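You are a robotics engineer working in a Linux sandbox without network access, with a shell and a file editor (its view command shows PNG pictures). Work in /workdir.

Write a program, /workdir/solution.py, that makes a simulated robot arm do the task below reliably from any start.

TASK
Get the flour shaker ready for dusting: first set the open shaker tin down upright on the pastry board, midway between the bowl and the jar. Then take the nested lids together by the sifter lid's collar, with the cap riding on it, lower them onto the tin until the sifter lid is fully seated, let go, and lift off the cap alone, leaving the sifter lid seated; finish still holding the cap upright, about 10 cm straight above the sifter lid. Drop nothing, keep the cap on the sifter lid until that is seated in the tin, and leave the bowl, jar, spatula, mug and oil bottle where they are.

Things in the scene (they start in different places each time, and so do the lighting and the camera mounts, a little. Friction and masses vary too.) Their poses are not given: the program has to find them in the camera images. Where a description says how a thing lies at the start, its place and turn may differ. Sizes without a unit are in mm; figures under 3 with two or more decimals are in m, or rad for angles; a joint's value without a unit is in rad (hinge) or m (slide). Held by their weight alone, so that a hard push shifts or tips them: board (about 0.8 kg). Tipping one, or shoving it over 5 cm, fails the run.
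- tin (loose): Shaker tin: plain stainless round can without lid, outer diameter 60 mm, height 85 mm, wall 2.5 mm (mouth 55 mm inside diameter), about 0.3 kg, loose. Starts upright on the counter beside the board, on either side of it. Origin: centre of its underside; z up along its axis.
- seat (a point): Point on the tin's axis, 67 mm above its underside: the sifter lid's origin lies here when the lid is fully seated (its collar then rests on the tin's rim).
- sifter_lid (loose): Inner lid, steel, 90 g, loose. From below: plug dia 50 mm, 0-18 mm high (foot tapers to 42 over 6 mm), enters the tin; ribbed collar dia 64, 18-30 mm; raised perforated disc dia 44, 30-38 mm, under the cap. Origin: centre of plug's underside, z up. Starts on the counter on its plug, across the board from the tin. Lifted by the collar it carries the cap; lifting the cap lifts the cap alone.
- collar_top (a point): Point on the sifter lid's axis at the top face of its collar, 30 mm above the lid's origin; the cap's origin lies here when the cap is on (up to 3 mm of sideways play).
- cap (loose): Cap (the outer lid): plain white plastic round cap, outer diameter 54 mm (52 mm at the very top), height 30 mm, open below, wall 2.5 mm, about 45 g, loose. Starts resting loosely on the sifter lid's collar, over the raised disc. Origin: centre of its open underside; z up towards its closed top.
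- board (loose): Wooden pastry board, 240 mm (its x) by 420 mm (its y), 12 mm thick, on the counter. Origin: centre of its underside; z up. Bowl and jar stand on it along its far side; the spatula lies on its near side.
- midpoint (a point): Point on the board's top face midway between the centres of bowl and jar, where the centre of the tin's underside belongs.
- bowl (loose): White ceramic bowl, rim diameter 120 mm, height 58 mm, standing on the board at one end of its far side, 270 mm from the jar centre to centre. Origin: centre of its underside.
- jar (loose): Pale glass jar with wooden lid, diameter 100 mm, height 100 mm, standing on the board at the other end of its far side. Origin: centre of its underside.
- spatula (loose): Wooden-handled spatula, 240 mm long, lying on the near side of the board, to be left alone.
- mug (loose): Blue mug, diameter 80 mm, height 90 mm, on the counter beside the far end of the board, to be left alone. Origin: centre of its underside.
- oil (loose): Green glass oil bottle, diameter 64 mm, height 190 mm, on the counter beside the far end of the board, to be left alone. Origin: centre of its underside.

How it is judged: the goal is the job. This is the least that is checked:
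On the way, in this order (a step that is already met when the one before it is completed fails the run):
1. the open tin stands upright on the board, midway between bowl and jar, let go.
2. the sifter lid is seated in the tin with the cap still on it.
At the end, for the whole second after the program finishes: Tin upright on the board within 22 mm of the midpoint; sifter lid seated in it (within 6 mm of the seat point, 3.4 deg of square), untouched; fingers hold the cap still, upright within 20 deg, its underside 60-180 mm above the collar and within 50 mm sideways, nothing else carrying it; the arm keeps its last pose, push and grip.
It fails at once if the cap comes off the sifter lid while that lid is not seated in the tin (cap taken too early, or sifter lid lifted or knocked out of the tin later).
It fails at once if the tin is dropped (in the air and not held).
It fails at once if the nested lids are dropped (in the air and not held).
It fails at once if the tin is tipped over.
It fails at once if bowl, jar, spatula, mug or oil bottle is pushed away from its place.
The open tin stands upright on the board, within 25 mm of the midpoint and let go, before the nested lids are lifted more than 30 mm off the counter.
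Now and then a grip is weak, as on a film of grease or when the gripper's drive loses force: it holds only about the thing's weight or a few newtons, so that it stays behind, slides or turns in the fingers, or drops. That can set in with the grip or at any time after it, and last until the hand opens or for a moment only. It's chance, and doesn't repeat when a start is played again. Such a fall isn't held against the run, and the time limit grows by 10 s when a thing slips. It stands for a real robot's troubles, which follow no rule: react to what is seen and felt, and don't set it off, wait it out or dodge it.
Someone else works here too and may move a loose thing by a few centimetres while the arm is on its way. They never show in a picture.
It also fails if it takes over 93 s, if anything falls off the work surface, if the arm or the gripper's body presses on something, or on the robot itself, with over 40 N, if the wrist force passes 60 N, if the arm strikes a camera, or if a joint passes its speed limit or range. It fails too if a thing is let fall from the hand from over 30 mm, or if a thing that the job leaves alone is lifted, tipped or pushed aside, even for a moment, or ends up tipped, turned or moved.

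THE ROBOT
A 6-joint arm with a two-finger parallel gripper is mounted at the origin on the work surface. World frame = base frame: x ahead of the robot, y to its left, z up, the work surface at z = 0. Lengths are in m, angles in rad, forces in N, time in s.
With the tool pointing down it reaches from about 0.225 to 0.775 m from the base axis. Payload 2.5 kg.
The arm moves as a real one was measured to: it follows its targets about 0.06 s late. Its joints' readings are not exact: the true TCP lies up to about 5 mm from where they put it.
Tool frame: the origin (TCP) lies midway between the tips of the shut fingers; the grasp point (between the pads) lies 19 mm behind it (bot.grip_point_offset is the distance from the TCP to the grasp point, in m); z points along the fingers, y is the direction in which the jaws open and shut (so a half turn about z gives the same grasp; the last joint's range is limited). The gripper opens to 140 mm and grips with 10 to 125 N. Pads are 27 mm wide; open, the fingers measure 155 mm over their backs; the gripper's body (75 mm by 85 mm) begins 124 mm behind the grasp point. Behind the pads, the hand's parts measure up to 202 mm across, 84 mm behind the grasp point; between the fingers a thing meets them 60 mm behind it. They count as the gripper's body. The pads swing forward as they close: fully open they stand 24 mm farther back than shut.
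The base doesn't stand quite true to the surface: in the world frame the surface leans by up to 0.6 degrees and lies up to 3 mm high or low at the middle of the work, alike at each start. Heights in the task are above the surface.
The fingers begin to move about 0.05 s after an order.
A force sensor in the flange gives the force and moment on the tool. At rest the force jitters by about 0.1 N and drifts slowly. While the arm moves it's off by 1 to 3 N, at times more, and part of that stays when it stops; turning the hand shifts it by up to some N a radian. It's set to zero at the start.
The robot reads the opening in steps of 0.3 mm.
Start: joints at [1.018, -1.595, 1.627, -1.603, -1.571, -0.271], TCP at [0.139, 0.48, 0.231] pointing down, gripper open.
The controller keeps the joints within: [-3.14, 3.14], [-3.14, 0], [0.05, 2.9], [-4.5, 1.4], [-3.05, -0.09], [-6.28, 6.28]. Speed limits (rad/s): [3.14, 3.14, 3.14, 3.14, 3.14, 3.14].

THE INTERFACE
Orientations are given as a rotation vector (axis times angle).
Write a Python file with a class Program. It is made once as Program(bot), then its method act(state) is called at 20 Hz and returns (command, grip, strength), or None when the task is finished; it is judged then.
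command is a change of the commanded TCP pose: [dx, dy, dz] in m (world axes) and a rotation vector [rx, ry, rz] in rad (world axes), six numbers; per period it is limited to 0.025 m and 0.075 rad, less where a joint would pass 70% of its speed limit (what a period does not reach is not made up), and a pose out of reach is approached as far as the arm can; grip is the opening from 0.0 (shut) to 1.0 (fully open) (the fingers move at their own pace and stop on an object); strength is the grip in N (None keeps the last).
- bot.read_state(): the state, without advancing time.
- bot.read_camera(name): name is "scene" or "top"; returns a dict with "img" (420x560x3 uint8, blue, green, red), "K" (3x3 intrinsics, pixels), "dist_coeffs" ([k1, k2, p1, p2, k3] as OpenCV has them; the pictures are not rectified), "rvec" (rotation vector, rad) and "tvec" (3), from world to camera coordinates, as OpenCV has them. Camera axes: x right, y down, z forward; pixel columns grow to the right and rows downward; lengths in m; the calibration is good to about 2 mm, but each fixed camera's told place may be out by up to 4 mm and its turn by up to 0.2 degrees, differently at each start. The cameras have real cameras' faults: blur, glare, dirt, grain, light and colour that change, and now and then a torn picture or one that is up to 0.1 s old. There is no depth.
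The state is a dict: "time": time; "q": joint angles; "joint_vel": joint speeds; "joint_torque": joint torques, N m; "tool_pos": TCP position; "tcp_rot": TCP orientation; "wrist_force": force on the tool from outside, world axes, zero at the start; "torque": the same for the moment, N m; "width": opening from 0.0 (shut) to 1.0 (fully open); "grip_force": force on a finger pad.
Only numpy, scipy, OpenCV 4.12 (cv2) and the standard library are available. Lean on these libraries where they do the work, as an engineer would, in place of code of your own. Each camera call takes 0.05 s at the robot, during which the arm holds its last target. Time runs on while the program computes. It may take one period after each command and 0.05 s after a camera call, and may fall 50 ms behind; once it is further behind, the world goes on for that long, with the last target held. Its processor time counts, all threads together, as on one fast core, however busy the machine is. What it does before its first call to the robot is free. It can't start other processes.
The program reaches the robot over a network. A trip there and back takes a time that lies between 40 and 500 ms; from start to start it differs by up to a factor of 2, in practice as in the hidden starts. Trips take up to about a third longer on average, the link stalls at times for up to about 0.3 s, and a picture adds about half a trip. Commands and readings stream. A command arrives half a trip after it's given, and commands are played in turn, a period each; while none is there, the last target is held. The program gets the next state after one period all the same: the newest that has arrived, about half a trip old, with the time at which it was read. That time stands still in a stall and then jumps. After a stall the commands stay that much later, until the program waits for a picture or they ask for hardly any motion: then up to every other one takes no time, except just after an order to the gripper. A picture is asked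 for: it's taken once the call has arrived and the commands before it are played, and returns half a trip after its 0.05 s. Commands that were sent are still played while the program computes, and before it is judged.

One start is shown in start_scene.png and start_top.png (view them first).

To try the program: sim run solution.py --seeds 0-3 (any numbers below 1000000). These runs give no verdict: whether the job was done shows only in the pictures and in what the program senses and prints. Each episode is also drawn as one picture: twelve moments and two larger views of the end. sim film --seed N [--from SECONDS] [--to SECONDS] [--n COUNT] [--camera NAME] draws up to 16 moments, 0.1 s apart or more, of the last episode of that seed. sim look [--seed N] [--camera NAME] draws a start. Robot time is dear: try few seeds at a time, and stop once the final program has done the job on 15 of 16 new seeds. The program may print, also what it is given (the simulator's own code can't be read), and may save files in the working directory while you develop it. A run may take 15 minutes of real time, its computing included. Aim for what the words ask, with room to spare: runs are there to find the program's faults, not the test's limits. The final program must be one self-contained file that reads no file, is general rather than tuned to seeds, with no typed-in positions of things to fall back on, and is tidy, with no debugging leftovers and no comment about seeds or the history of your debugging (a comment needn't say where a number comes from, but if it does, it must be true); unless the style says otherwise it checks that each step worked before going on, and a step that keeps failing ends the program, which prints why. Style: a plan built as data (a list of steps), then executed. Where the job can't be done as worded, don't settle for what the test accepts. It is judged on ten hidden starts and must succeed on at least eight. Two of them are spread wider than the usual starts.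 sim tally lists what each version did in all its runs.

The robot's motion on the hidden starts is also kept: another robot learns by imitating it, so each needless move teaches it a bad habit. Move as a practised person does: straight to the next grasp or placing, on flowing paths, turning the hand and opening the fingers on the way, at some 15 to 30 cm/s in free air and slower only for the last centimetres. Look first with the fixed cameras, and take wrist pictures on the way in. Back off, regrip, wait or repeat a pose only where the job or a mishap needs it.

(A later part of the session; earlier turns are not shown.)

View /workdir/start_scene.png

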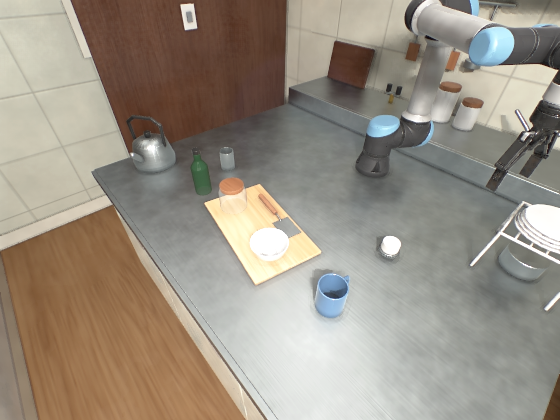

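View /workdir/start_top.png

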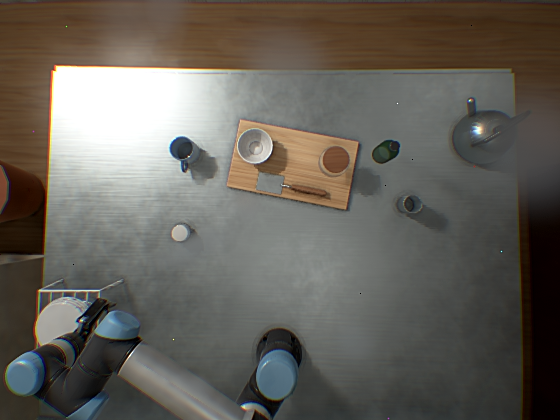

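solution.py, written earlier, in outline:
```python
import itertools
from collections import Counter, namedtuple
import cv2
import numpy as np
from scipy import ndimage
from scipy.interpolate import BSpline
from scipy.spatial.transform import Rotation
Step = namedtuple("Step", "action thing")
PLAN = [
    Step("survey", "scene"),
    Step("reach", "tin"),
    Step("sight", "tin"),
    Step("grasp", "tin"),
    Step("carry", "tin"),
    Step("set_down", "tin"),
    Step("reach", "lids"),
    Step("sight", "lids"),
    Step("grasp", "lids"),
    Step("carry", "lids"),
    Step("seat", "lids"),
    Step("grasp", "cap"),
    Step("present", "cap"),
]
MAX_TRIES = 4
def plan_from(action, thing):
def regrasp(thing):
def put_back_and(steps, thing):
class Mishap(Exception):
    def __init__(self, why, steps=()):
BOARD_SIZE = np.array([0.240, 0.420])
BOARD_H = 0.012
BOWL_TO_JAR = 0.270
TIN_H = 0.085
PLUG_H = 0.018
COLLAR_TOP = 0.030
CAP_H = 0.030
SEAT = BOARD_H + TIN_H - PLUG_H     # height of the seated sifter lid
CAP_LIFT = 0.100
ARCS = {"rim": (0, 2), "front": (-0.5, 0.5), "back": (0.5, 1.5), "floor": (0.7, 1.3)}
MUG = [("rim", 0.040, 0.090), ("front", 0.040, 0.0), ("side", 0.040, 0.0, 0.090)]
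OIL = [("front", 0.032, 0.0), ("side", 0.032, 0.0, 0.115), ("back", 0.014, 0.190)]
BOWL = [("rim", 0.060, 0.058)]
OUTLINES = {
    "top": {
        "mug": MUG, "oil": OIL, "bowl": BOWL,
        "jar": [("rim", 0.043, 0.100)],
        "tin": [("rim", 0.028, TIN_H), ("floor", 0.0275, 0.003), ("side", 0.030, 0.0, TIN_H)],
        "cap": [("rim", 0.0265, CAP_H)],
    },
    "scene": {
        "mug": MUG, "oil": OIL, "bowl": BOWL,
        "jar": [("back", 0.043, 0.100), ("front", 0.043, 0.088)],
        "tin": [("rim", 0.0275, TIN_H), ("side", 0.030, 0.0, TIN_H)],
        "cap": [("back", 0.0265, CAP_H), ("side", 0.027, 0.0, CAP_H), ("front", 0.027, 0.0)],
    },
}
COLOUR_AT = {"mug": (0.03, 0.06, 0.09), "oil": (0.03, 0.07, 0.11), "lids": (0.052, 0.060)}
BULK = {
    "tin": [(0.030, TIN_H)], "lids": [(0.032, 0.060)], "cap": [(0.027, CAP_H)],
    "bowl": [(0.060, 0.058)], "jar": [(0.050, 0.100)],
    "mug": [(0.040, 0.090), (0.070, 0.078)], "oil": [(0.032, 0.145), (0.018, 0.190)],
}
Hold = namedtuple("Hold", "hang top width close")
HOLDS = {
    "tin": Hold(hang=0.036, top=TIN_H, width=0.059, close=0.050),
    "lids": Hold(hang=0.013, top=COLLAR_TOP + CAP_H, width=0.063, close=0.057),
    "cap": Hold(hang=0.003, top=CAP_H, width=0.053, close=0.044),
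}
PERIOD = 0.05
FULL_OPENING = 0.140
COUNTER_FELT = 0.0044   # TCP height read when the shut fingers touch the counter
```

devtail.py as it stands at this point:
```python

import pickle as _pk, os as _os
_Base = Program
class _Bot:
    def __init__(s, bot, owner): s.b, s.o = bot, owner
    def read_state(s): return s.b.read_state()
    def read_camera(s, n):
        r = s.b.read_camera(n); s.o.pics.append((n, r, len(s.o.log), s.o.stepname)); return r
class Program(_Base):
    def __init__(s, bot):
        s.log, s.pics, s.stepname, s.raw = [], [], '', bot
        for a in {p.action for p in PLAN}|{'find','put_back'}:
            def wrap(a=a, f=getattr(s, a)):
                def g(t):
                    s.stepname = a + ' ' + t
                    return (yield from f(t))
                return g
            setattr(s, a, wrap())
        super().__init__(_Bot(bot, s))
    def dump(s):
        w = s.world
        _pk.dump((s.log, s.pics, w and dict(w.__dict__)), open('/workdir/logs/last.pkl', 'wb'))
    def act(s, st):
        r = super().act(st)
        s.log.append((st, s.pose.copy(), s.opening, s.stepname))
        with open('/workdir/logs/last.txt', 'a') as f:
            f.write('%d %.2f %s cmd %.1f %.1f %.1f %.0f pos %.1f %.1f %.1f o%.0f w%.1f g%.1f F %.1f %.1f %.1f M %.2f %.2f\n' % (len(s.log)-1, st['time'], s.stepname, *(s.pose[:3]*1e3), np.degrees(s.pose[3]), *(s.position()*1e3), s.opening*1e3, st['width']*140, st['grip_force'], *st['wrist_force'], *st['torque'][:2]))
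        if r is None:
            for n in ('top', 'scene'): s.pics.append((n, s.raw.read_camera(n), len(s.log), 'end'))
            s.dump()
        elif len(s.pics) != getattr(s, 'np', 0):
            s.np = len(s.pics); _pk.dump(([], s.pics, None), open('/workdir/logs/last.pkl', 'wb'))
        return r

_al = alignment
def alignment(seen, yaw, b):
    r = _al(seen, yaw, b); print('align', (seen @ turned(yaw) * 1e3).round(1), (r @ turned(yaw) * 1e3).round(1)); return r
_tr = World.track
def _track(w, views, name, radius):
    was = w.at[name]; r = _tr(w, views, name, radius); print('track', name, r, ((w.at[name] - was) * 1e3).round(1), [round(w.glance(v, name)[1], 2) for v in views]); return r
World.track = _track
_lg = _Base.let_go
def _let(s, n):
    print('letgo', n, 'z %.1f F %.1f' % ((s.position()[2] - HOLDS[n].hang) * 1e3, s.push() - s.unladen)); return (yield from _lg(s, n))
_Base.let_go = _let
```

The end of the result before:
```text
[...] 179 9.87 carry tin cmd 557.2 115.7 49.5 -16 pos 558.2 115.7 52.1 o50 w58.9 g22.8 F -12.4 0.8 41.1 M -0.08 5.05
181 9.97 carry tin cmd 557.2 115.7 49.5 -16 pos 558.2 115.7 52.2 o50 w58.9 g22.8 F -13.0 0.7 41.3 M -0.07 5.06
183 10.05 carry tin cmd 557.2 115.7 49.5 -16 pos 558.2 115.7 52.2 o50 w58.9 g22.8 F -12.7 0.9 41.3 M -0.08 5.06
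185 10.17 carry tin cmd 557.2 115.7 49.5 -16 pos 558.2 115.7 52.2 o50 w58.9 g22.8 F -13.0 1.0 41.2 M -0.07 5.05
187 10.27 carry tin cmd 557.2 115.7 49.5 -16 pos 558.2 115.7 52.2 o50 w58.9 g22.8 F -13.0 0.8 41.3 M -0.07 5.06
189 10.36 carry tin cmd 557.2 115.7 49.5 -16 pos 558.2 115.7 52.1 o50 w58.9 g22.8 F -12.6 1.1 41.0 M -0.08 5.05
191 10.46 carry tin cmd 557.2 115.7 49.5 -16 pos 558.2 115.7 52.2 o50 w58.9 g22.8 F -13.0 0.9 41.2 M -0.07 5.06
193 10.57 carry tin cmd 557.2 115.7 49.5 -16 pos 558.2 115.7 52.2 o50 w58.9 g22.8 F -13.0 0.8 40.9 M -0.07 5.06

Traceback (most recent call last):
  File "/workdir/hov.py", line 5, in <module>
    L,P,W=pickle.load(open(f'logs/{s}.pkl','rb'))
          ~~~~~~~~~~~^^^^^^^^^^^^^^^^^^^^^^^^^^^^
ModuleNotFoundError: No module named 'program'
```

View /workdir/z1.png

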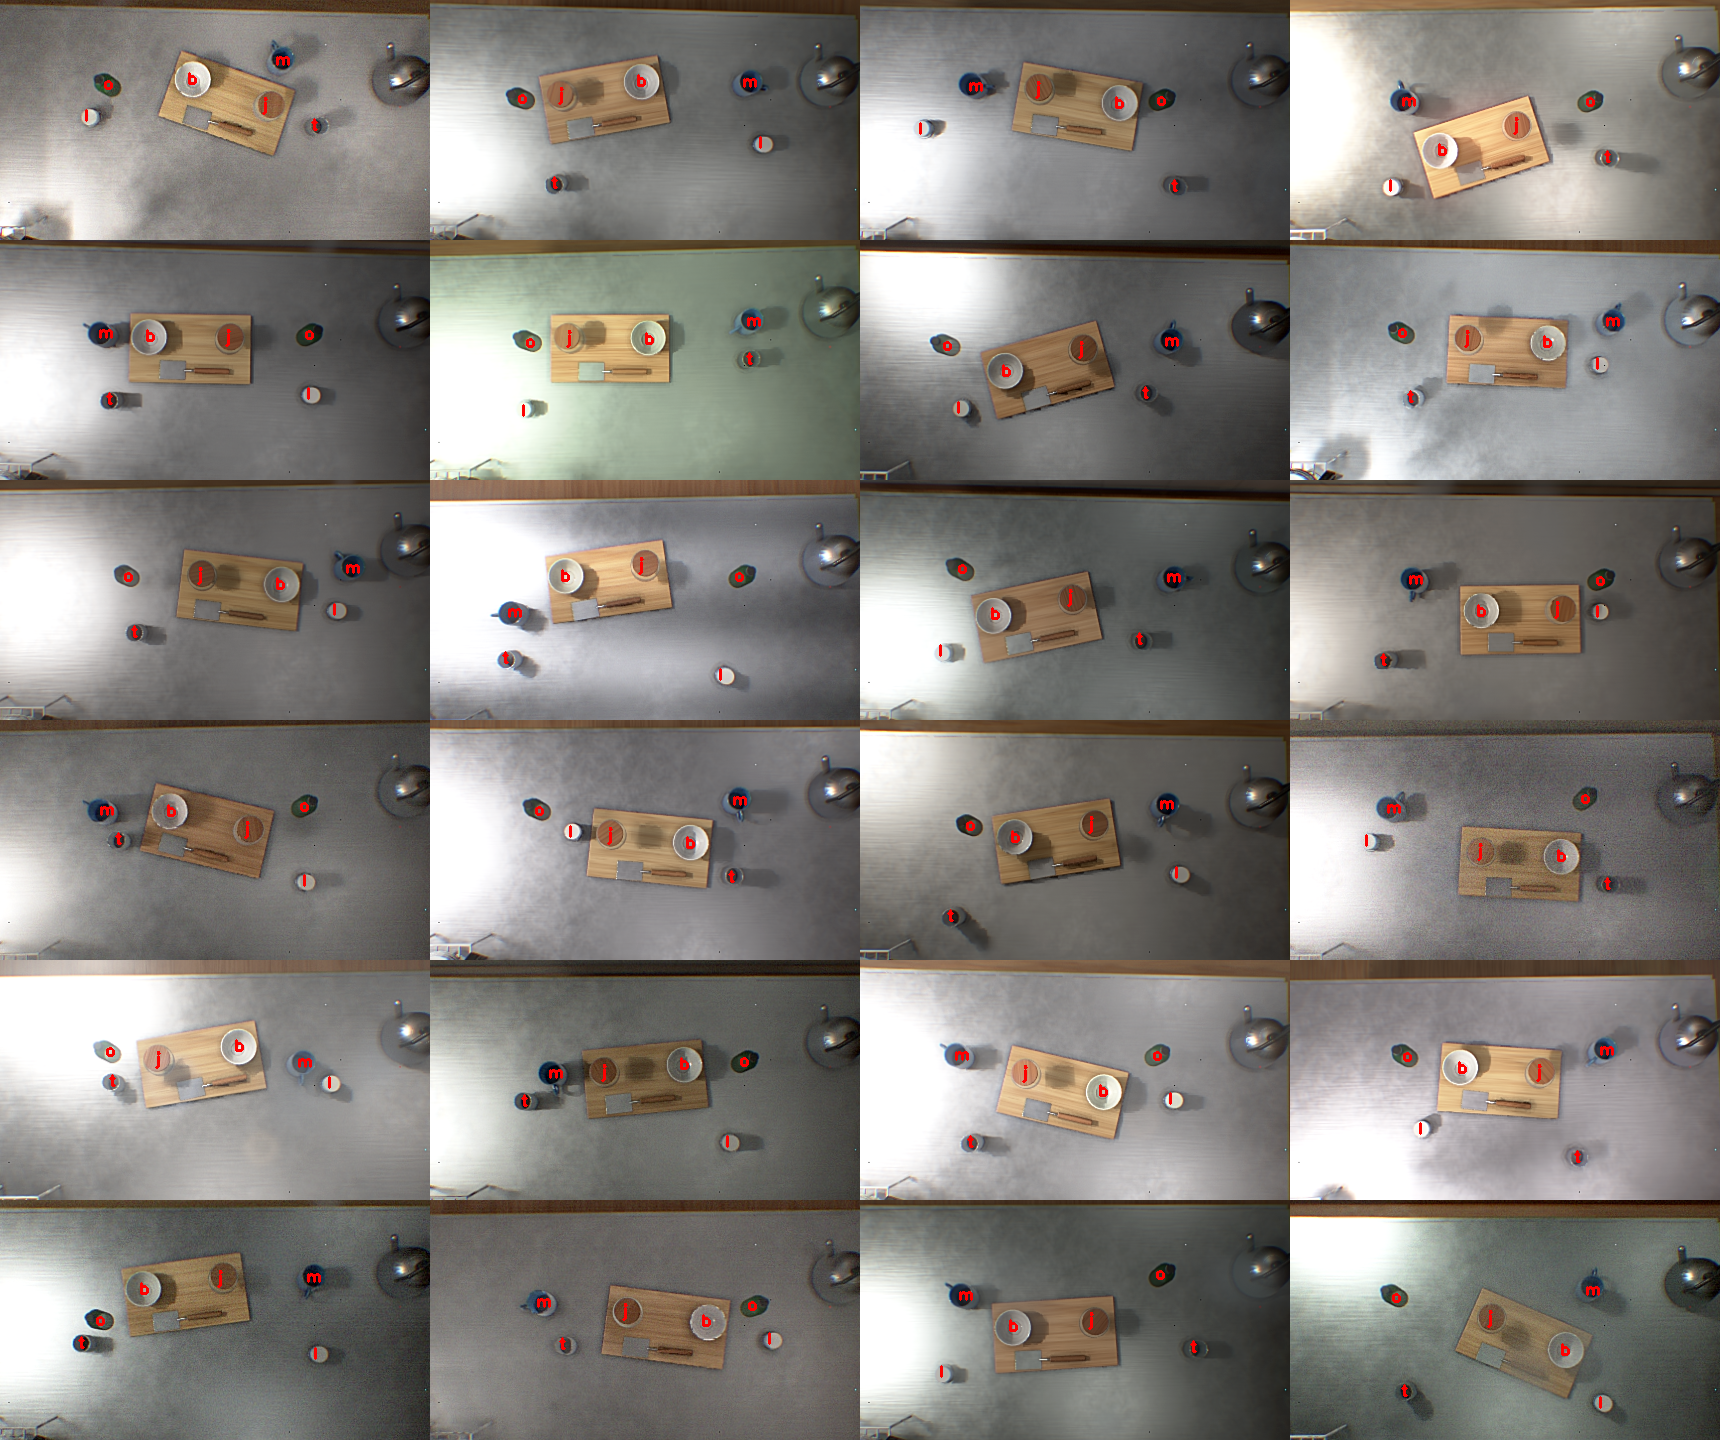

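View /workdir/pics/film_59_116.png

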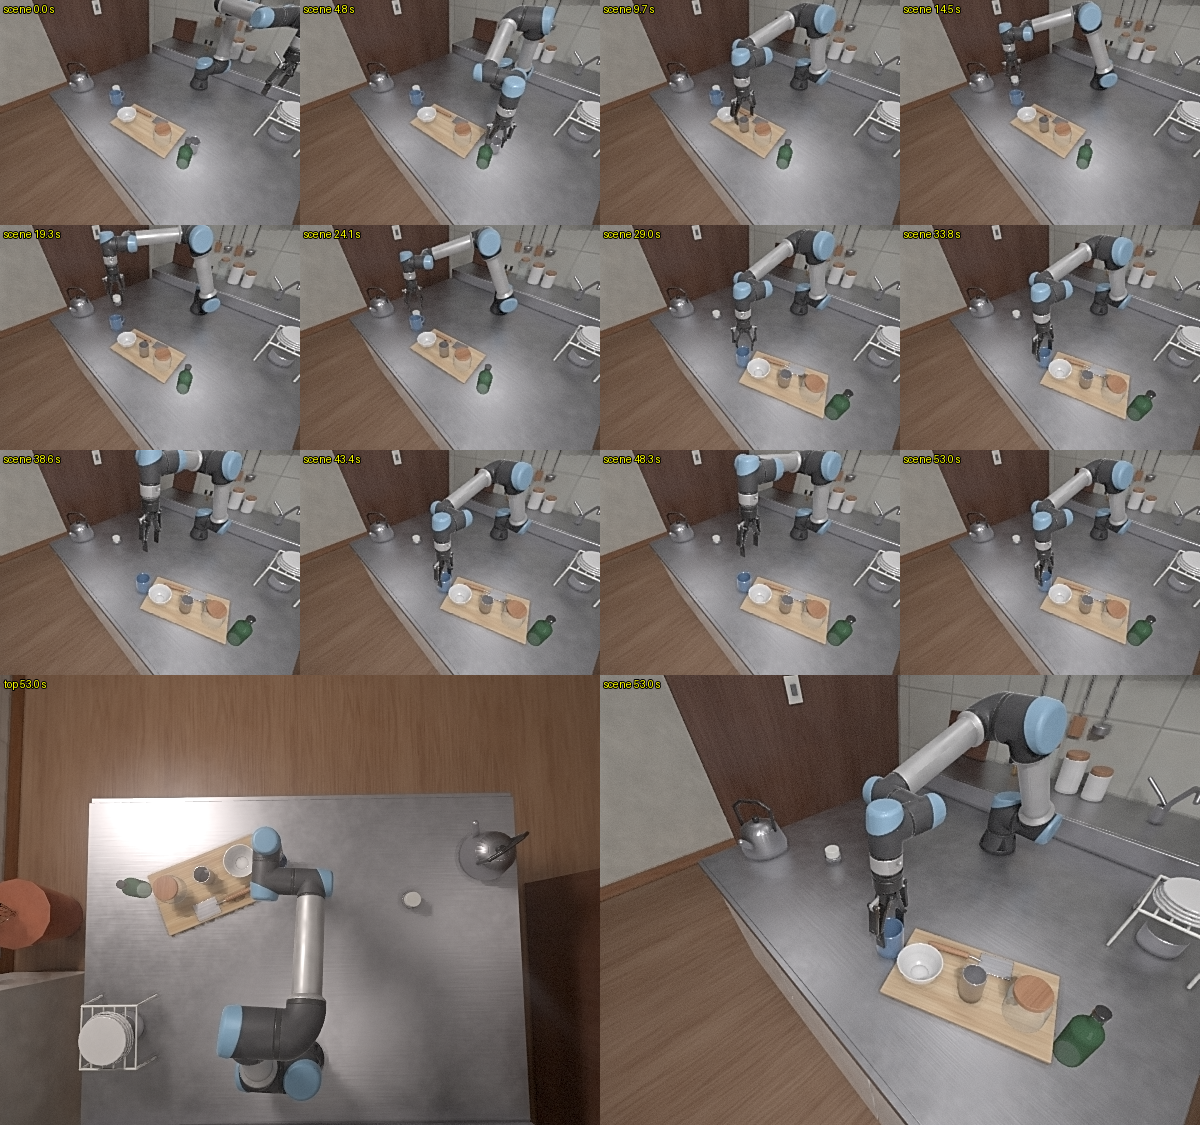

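```bash
cd /workdir; cp dev.py program.py; sed -i "s/w and dict(w.__dict__)/w and {k: v for k, v in w.__dict__.items() if k != 'scene'}/" devtail.py; cat > t6.py <<'E'
import pickle,glob,sys,numpy as np
from solution import *
np.set_printoptions(precision=1,suppress=True,linewidth=200)
S=("side",.03,0,.085)
scs={'nofoot':[("rim",.0275,.085),S],'foot':[("rim",.029,.085),("front",.03,0),S],'front':[("front",.0275,.085),S],'fr2':[("front",.0275,.085),("front",.0275,.085),("side",.03,0.02,.085)],'frfoot':[("front",.0275,.085),("front",.03,0.0),S]}
ims=[];res={k:[] for k in scs}
def draw(im,v,o,c,z0,u0,v0,h,k,col):
    e=heading(v.bearing(c))
    for a,b,z in polylines(o,10):
        for u,w in zip(*v.project(c[0]+e[0]*a-e[1]*b,c[1]+e[1]*a+e[0]*b,z+z0)):
            cv2.circle(im,(int((u-u0+h+.5)*k),int((w-v0+h+.5)*k)),1,col,-1)
for f in sorted(glob.glob('logs/*.pkl')):
    L,P,W=pickle.load(open(f,'rb'))
    q=[p for p in P if p[3]=='seat lids']
    if not q or not L: continue
    n,shot,i,_=q[0];v=View(n,shot);p=L[i-1][1];ex=p[:2]+W['bias']['scene'];A=turned(v.bearing(ex))
    lid,lm=v.fit('lids',ex,p[2]-.013,.018)
    s='%s lid %s %.2f'%(f,(lid-ex)@A*1e3,lm)
    u0,v0=[int(a) for a in v.project(ex[0],ex[1],.1)];h=28;k=6
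    im=cv2.resize(cv2.getRectSubPix(v.img,(2*h+1,2*h+1),(u0,v0)),None,fx=k,fy=k,interpolation=cv2.INTER_CUBIC)
    for key,o in scs.items():
        OUTLINES['scene']['tin']=o;t,m=v.fit('tin',ex,BOARD_H,.05);s+=' | %s %s %.2f'%(key,(t-ex)@A*1e3,m);res[key].append((t-lid)@turned(p[3])*1e3)
        if key=='nofoot':draw(im,v,o,t,BOARD_H,u0,v0,h,k,(0,0,255))
    draw(im,v,OUTLINES['scene']['lids'],lid,p[2]-.013,u0,v0,h,k,(255,0,0));cv2.putText(im,f[5:-4],(2,16),0,.6,(0,255,255),2);ims.append(im);print(s)
for k,r in res.items():print(k,np.mean(r,0),np.std(r,0),np.array(r)[:,0])
ims+=[ims[0]*0]*(-len(ims)%5)
cv2.imwrite('z1.png',np.vstack([np.hstack(ims[i:i+5]) for i in range(0,len(ims),5)]))
E
python3 t6.py; awk '$3=="seat"&&NR%2==0' logs/2.txt
```

View /workdir/z1.png

```text
logs/0.pkl lid [1.8 0.4] 0.69 | nofoot [0.6 1.1] 0.52 | foot [2.8 0.6] 0.39 | front [0.6 1.1] 0.55 | fr2 [1.3 1.5] 0.69 | frfoot [4.  0.3] 0.40
logs/11.pkl lid [-2.7  2.3] 0.78 | nofoot [-4.9  1.5] 0.60 | foot [-6.3  1.9] 0.54 | front [-4.9  1.5] 0.69 | fr2 [-3.8  1.4] 0.80 | frfoot [-9.   1.8] 0.61
logs/110.pkl lid [4.  7.6] 0.65 | nofoot [-0.6  0.8] 0.55 | foot [-3.2 -0.3] 0.55 | front [-2.7  0.3] 0.68 | fr2 [-2.3  0.1] 0.76 | frfoot [-4.4 -0.4] 0.66
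logs/111.pkl lid [-0.5  5.1] 0.78 | nofoot [6.9 3.1] 0.50 | foot [4.2 3.1] 0.49 | front [0. 3.] 0.58 | fr2 [1.3 4. ] 0.68 | frfoot [1.9 2.8] 0.56
logs/112.pkl lid [1.6 4.4] 0.62 | nofoot [5.2 3.3] 0.63 | foot [3.9 3.5] 0.55 | front [3.9 3.5] 0.73 | fr2 [5.  3.4] 0.78 | frfoot [0.1 3.5] 0.62
logs/113.pkl lid [1.2 2.4] 0.72 | nofoot [3.5 1.9] 0.58 | foot [7.8 1.7] 0.58 | front [1.9 2. ] 0.65 | fr2 [3.  1.9] 0.68 | frfoot [7.2 1.8] 0.65
logs/116.pkl lid [-2.  1.] 0.68 | nofoot [11.7  5.1] 0.65 | foot [8.7 4.2] 0.68 | front [1.8 3.9] 0.85 | fr2 [1.8 3.9] 0.80 | frfoot [1.9 4. ] 0.88
logs/117.pkl lid [-0.2  5.4] 0.64 | nofoot [-1.   2.2] 0.48 | foot [11.6  3.1] 0.47 | front [-1.3  1.4] 0.58 | fr2 [-0.4  1. ] 0.65 | frfoot [11.8  2.8] 0.55
logs/12.pkl lid [2.6 2.9] 0.64 | nofoot [3.2 1.2] 0.58 | foot [2.7 1.1] 0.65 | front [2.7 0.5] 0.79 | fr2 [3.  0.3] 0.77 | frfoot [3.  0.8] 0.83
logs/120.pkl lid [2.4 3.8] 0.73 | nofoot [10.1  4.5] 0.59 | foot [1.1 3.5] 0.55 | front [3.  3.9] 0.70 | fr2 [9.  4.6] 0.75 | frfoot [0.8 3.2] 0.70
logs/2.pkl lid [ 9.3 -4.9] 0.63 | nofoot [4.6 1.7] 0.71 | foot [10.3  1.5] 0.68 | front [-0.3  1.6] 0.84 | fr2 [1.9 2. ] 0.87 | frfoot [-1.5  1.3] 0.74
logs/3.pkl lid [4.4 1.4] 0.48 | nofoot [3.7 1.4] 0.56 | foot [0.8 0.6] 0.57 | front [0.8 0.6] 0.74 | fr2 [2.6 0.7] 0.78 | frfoot [-0.9  0.5] 0.73
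logs/4.pkl lid [-3.8  3.5] 0.86 | nofoot [-1.8  3.7] 0.65 | foot [0.8 3.2] 0.50 | front [-2.7  3.5] 0.70 | fr2 [-1.4  3.4] 0.81 | frfoot [2.9 2.8] 0.51
logs/5.pkl lid [0.6 0.2] 0.87 | nofoot [1.4 1.3] 0.63 | foot [2.2 0.9] 0.64 | front [1.7 1. ] 0.77 | fr2 [2.5 1.1] 0.74 | frfoot [2.4 0.5] 0.75
nofoot [1.1 1.3] [3.2 4.8] [-1.  -0.4  2.9  5.9  2.9  1.7  4.4  2.2  1.6  3.8 -8.1 -0.6  0.6 -0.6]
foot [1.4 1.5] [3.2 5.1] [ 0.1 -1.4  2.3  4.3  2.1  4.3  3.4  8.6  1.3 -0.5 -4.7 -2.7  2.1  0.1]
front [-0.2 -1.1] [3.3 3.2] [ -1.   -0.4   2.1   2.1   2.1   0.7  -0.3   2.6   1.7   0.3 -10.8  -2.7   0.4  -0.3]
fr2 [0.4 0. ] [3.2 3.6] [-1.2  0.2  2.5  1.9  2.8  1.4 -0.3  3.5  2.1  3.1 -9.9 -1.2  1.1 -0. ]
frfoot [ 0.4 -0.2] [4.4 5.1] [  0.8  -2.5   1.7   3.3  -0.2   3.9  -0.3   9.    1.7  -0.5 -11.3  -4.1   3.4   0.5]
313 17.48 seat lids cmd 663.2 -23.2 129.7 2 pos 663.0 -23.1 130.4 o57 w62.7 g13.3 F 0.7 -0.1 -3.3 M -0.01 0.03
315 17.94 seat lids cmd 663.0 -22.2 126.1 2 pos 663.2 -23.3 129.8 o57 w62.7 g13.3 F 0.5 -0.0 -1.6 M -0.00 0.02
317 18.04 seat lids cmd 662.3 -19.8 118.1 2 pos 663.2 -23.3 129.8 o57 w62.7 g13.3 F 0.1 -0.3 -1.8 M 0.00 0.02
319 18.15 seat lids cmd 661.9 -18.4 112.1 2 pos 663.2 -23.2 129.6 o57 w62.7 g13.3 F 0.5 -0.0 -1.8 M -0.03 0.02
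321 18.25 seat lids cmd 661.9 -18.4 108.5 2 pos 663.1 -22.6 127.4 o57 w62.7 g13.3 F 0.7 0.6 0.4 M -0.04 -0.01
323 18.34 seat lids cmd 661.9 -18.4 105.0 2 pos 662.7 -20.8 121.4 o57 w62.7 g13.3 F 1.7 -0.5 -1.5 M -0.02 -0.01
325 18.44 seat lids cmd 661.9 -18.4 101.5 2 pos 661.9 -18.8 114.0 o57 w62.7 g13.3 F -0.1 0.7 -1.0 M 0.04 0.02
327 18.55 seat lids cmd 661.9 -18.4 98.0 2 pos 661.8 -18.3 109.3 o57 w62.7 g13.3 F -0.0 1.0 -2.9 M -0.01 0.02
329 18.64 seat lids cmd 661.9 -18.4 94.8 2 pos 661.9 -18.3 106.2 o57 w62.7 g13.3 F 0.7 0.3 -1.1 M -0.00 -0.09
331 18.74 seat lids cmd 661.9 -18.4 93.5 2 pos 661.9 -18.3 102.7 o57 w62.7 g13.3 F 1.1 1.4 -1.4 M 0.00 -0.13
333 18.85 seat lids cmd 661.9 -18.4 93.5 2 pos 661.9 -18.3 98.9 o57 w62.7 g13.3 F 1.6 0.8 -1.4 M -0.00 -0.14
335 18.95 seat lids cmd 661.9 -18.4 93.5 2 pos 661.9 -18.3 95.7 o57 w62.7 g13.3 F 0.9 1.1 -1.6 M 0.01 -0.18
337 18.97 seat lids cmd 661.9 -18.4 93.5 2 pos 661.9 -18.3 95.3 o57 w62.7 g14.3 F -1.4 2.2 11.5 M 0.19 0.74
339 19.12 seat lids cmd 661.9 -18.4 93.5 2 pos 662.5 -18.5 95.1 o57 w62.7 g14.5 F -3.7 1.3 17.2 M 0.15 1.58
341 19.25 seat lids cmd 661.9 -18.4 93.5 2 pos 662.5 -18.5 95.1 o57 w62.7 g14.4 F -3.7 1.5 16.5 M 0.14 1.52
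343 19.35 seat lids cmd 661.9 -18.4 93.5 2 pos 662.5 -18.5 95.1 o57 w62.7 g14.4 F -3.7 1.1 16.5 M 0.14 1.52
345 19.44 seat lids cmd 661.9 -18.4 93.5 2 pos 662.5 -18.5 95.1 o57 w62.7 g14.4 F -3.2 1.1 16.3 M 0.14 1.53
347 19.55 seat lids cmd 661.9 -18.4 93.5 2 pos 662.5 -18.5 95.1 o57 w62.7 g14.4 F -3.7 1.3 16.5 M 0.15 1.53
349 19.65 seat lids cmd 661.9 -18.4 93.5 2 pos 662.5 -18.5 95.1 o57 w62.7 g14.4 F -3.5 1.4 16.2 M 0.14 1.52
351 19.75 seat lids cmd 661.9 -18.4 93.5 2 pos 662.5 -18.5 95.1 o57 w62.7 g14.4 F -3.7 1.3 16.4 M 0.15 1.52
353 19.85 seat lids cmd 661.9 -18.4 93.5 2 pos 662.5 -18.5 95.1 o57 w62.7 g14.4 F -3.6 1.2 16.4 M 0.13 1.52
355 19.93 seat lids cmd 661.9 -18.4 93.5 2 pos 662.5 -18.5 95.1 o57 w62.7 g14.4 F -3.6 1.1 16.3 M 0.14 1.54
357 20.05 seat lids cmd 661.9 -18.4 93.5 2 pos 662.5 -18.5 95.1 o57 w62.7 g14.4 F -3.5 1.1 16.6 M 0.14 1.52
359 20.15 seat lids cmd 661.9 -18.4 93.5 2 pos 662.5 -18.5 95.1 o57 w62.7 g14.4 F -3.5 1.4 16.2 M 0.13 1.53
361 20.25 seat lids cmd 661.9 -18.4 93.5 2 pos 662.5 -18.5 95.1 o57 w62.7 g14.4 F -3.5 1.4 16.7 M 0.14 1.54
363 20.35 seat lids cmd 661.9 -18.4 93.5 2 pos 662.5 -18.5 95.1 o87 w62.7 g14.4 F -3.7 1.3 16.4 M 0.15 1.52
365 20.84 seat lids cmd 661.9 -18.4 93.5 2 pos 662.5 -18.5 95.1 o87 w62.7 g14.4 F -3.5 1.2 16.2 M 0.14 1.54
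367 20.95 seat lids cmd 661.9 -18.4 93.5 2 pos 662.5 -18.5 95.1 o87 w62.7 g14.4 F -3.5 1.3 16.3 M 0.14 1.53
369 21.02 seat lids cmd 661.9 -18.4 93.5 2 pos 662.5 -18.5 94.9 o87 w66.9 g0.0 F 0.5 1.8 0.4 M -0.02 -0.01
```

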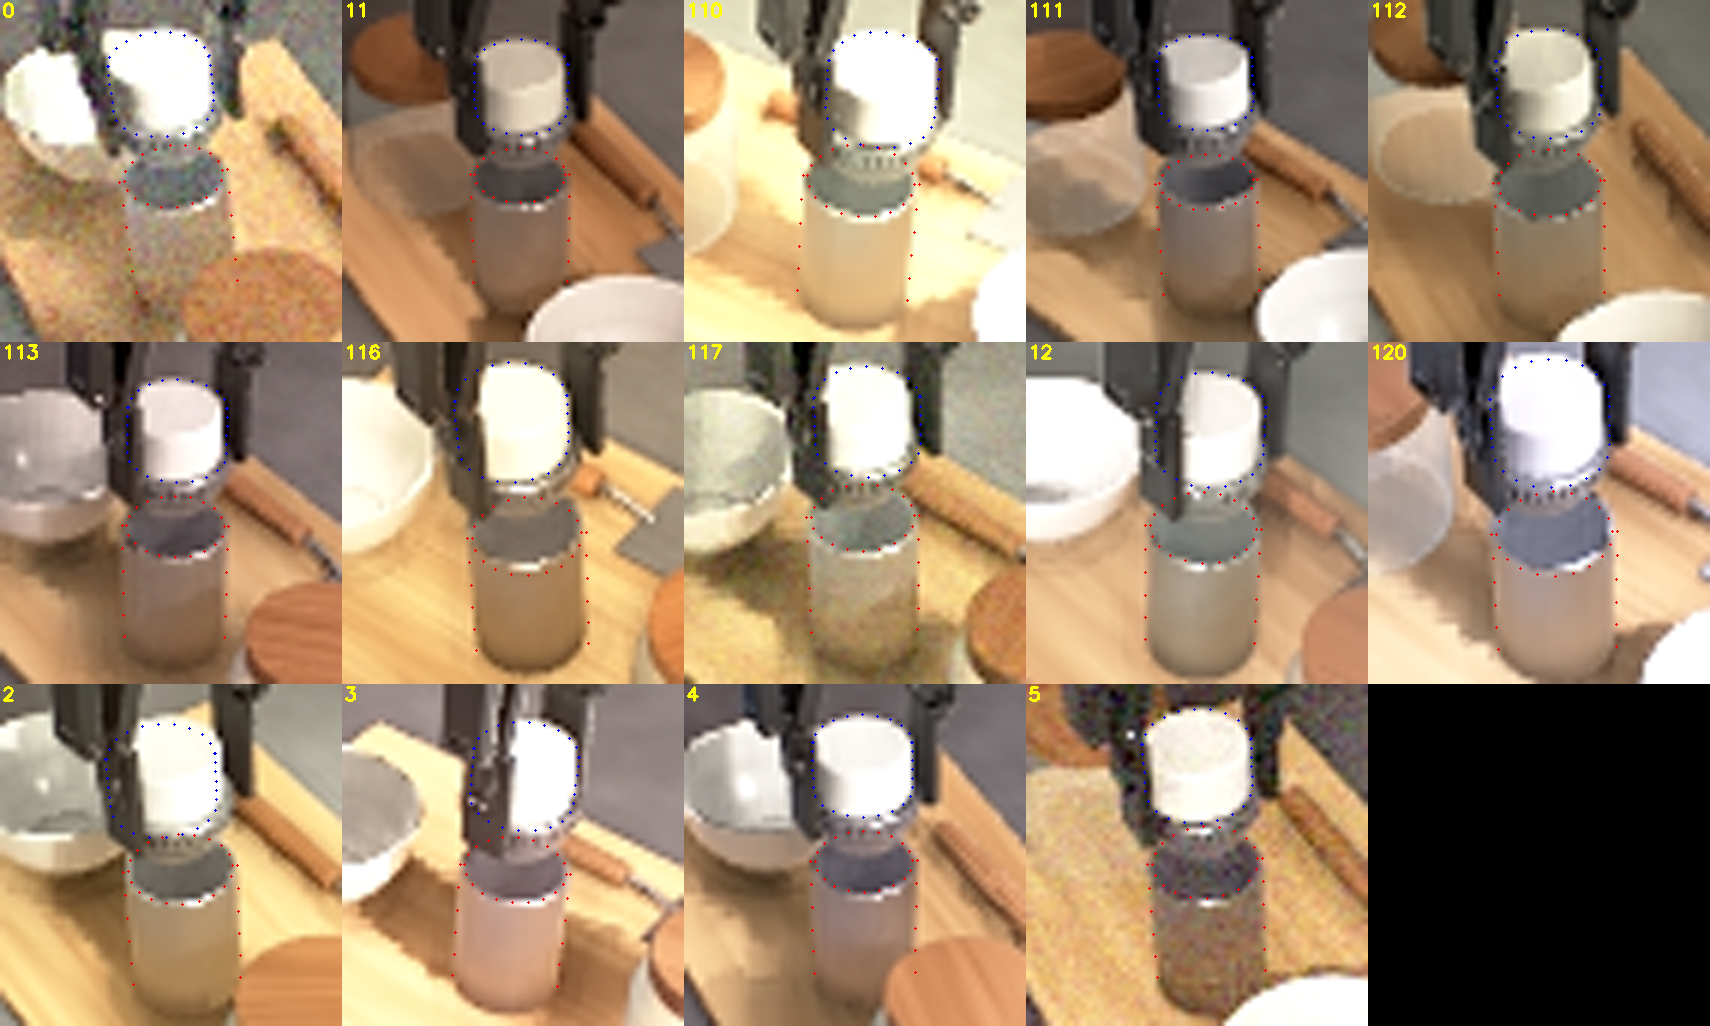

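```bash
cd /workdir; for f in logs/*.txt; do awk -v f=$f '$3=="carry"||$3=="put_back"||$3=="present"{k=$3" "$4; w=substr($15,2)+0; g=substr($16,2)+0; if(k!=pk){printf " | %s:",k; pw=0;pg=0;n=0}; if((w!=pw|| g-pg>0.6||pg-g>0.6)&&n++<6){printf " %s/%s",w,g; pw=w;pg=g}; pk=k} END{print " " f}' $f; done
cat > t7.py <<'E'
import pickle,glob,sys,numpy as np
from solution import *
np.set_printoptions(precision=1,suppress=True,linewidth=200)
ARCS.update(fo=(-.2,.5),bo=(.5,1.2))
import solution
_p=polylines
def pl(o,n):
    for part in o:
        if part[0]=='edge': yield next(_p([('side',*part[1:])],n))
        else: yield from _p([part],n)
solution.polylines=pl
O=OUTLINES['scene'];O['mouth']=[("front",.0275,.085),("side",.03,0,.085)]
O['held']=[('bo',.0265,.06),('edge',.027,.03,.06),('fo',.027,.03)]
O['held2']=O['held']+[('fo',.032,.018),('edge',.032,.018,.03)]
for f in sorted(glob.glob('logs/*.pkl')):
    L,P,W=pickle.load(open(f,'rb'))
    q=[p for p in P if p[3]=='seat lids']
    if not q or not L: continue
    n,shot,i,_=q[0];v=View(n,shot);p=L[i-1][1];ex=p[:2]+W['bias']['scene']
    t,m=v.fit('mouth',ex,BOARD_H,.05);s=f
    g=np.stack(np.meshgrid(np.arange(-4,4.1),np.arange(-12,12.1,.5),np.arange(0,15.1,1.5)),-1).reshape(-1,3)
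    for o in('lids','held','held2'):
        mt=v.match(o,t+g[:,:2]@turned(p[3]).T/1e3,p[2]-.013-g[:,2]/1e3,16)
        b=(mt-.01*g[:,0]**2-.0007*g[:,1]**2-.012*g[:,2]).argmax();b0=np.where(g[:,2]==0,mt,-1).argmax()
        s+=' | %s %s %.2f free %s'%(o,g[b],mt[b],g[b0,:2])
    print(s)
E
python3 t7.py
```

```text
 | carry tin: 59.5/12.8 | carry lids: 63/12.3 | present cap: 53.4/12.1 logs/0.txt
 | carry tin: 58.6/12.1 58.1/16.7 58.1/12.2 57.8/12.3 57.5/12.2 51.2/0 logs/1.txt
 | carry tin: 60.3/12.7 | carry lids: 63/12.2 | present cap: 52.1/12.2 logs/11.txt
 | carry tin: 60.6/11.8 60.6/10.9 60.6/11.6 58.9/19.6 58.9/22.1 58.9/23 | carry lids: 63.3/11 63/11.3 | present cap: 53.4/11.5 logs/110.txt
 | carry tin: 58.9/11.7 58.1/12.8 58.4/7.8 58.4/7.1 58.4/6.1 58.4/5.4 | put_back tin: 58.1/7 57.8/7 52.9/0 50.1/0 49.9/0 50.1/6.4 | carry tin: 58.4/10.7 58.1/12.5 58.1/11.8 58.1/11.2 57.8/11.2 57.5/11.2 | carry lids: 63/11.2 | present cap: 54.3/10.9 logs/111.txt
 | carry tin: 60.8/11.6 60.8/10.8 60.8/10 60.8/2.8 58.4/12.8 58.4/6.3 | put_back tin: 58.1/8.9 58.1/9.9 58.1/10.7 58.1/11.6 58.1/9.6 58.1/8.9 | carry tin: 60/11.7 | carry lids: 63/11.1 | present cap: 54/10.7 logs/112.txt
 | carry tin: 60.6/10.7 60.6/11.5 | carry lids: 63/11.1 | present cap: 54/10.9 logs/113.txt
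 | carry tin: 60.8/11 60.8/11.7 | carry lids: 63/11.2 | put_back lids: 63/11.4 62.7/13.8 62.7/14.9 66.9/0 logs/116.txt
 | carry tin: 60.6/11.8 | carry lids: 63.3/11 63/11.2 | present cap: 54.3/11 logs/117.txt
 | carry tin: 58.4/13.5 | carry lids: 63/12.4 | present cap: 53.4/7.7 53.2/12.1 logs/12.txt
 | carry tin: 60.6/11.4 | carry lids: 63/11.2 | present cap: 54.3/10.6 54/11.1 logs/120.txt
 | carry tin: 59.2/11.3 59.2/12 | carry lids: 63/11.1 62.7/13.3 | present cap: 54.3/11 logs/2.txt
 | carry tin: 60.3/8.6 60.3/12 60/12.6 | carry lids: 63/12.1 | present cap: 52.1/12.5 logs/3.txt
 | carry tin: 59.2/12.8 | carry lids: 63/11.4 63/12.1 | present cap: 54/12.2 logs/4.txt
 | carry tin: 60.6/12 | carry lids: 63/12.3 | present cap: 54/12.3 logs/5.txt
logs/0.pkl | lids [0.  0.5 0. ] 0.69 free [1.  0.5] | held [0.  0.5 0. ] 0.83 free [1.  0.5] | held2 [ 0.  -3.5  0. ] 0.60 free [-1.  -9.5]
logs/11.pkl | lids [0. 1. 0.] 0.78 free [0.  2.5] | held [1. 0. 0.] 0.85 free [3.  1.5] | held2 [ 0. -4.  0.] 0.66 free [ 1.  -4.5]
logs/110.pkl | lids [-1.   8.5  0. ] 0.63 free [-2.   9.5] | held [0. 7. 0.] 0.72 free [-1.   8.5] | held2 [0.  5.5 0. ] 0.46 free [ 4.  10.5]
logs/111.pkl | lids [0.  1.5 0. ] 0.77 free [-2.   1.5] | held [0. 0. 0.] 0.86 free [1. 1.] | held2 [ 1. -1.  3.] 0.66 free [4. 2.]
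logs/112.pkl | lids [0. 1. 0.] 0.61 free [-2. -1.] | held [ 1. -2.  0.] 0.76 free [ 2.  -1.5] | held2 [ 0.  -7.5  0. ] 0.50 free [ -2.  -10.5]
logs/113.pkl | lids [0.  0.5 0. ] 0.72 free [-1.  0.] | held [ 1. -2.  0.] 0.83 free [3. 0.] | held2 [ 0. -6.  0.] 0.63 free [ 1. -6.]
logs/116.pkl | lids [ 0. -4.  0.] 0.68 free [ 0. -5.] | held [ 0. -4.  0.] 0.81 free [-2.  -5.5] | held2 [ 0.  -7.5  0. ] 0.63 free [-2.  -8.5]
logs/117.pkl | lids [0. 2. 0.] 0.63 free [-2.  4.] | held [ 0.  -0.5  0. ] 0.79 free [ 0.  -0.5] | held2 [ 0. -6.  0.] 0.57 free [-1. -7.]
logs/12.pkl | lids [-1.  2.  0.] 0.64 free [-2.   1.5] | held [0.  1.5 0. ] 0.70 free [-2.   2.5] | held2 [ 0. -4.  0.] 0.53 free [-4.  -3.5]
logs/120.pkl | lids [ 0.  -0.5  0. ] 0.73 free [ 0.  -0.5] | held [ 1. -2.  0.] 0.82 free [ 2.  -1.5] | held2 [ 0.  -9.5  0. ] 0.62 free [  0.  -10.5]
logs/2.pkl | lids [0. 4. 0.] 0.62 free [1.  7.5] | held [1.  1.5 3. ] 0.75 free [4.  5.5] | held2 [ 0. -4.  0.] 0.57 free [ 1.  -4.5]
logs/3.pkl | lids [0. 1. 0.] 0.46 free [3. 3.] | held [0.  2.5 1.5] 0.53 free [2.  3.5] | held2 [ 1.  -1.5  3. ] 0.38 free [4. 0.]
logs/4.pkl | lids [0. 0. 0.] 0.86 free [-1.  -1.5] | held [ 0.  -1.5  0. ] 0.89 free [ 0.  -1.5] | held2 [ 0.  -4.5  0. ] 0.69 free [-2. -7.]
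logs/5.pkl | lids [ 0. -1.  0.] 0.87 free [ 0.  -1.5] | held [ 0.  -2.5  0. ] 0.88 free [ 1.  -2.5] | held2 [ 1. -4.  0.] 0.71 free [ 2.  -4.5]
```

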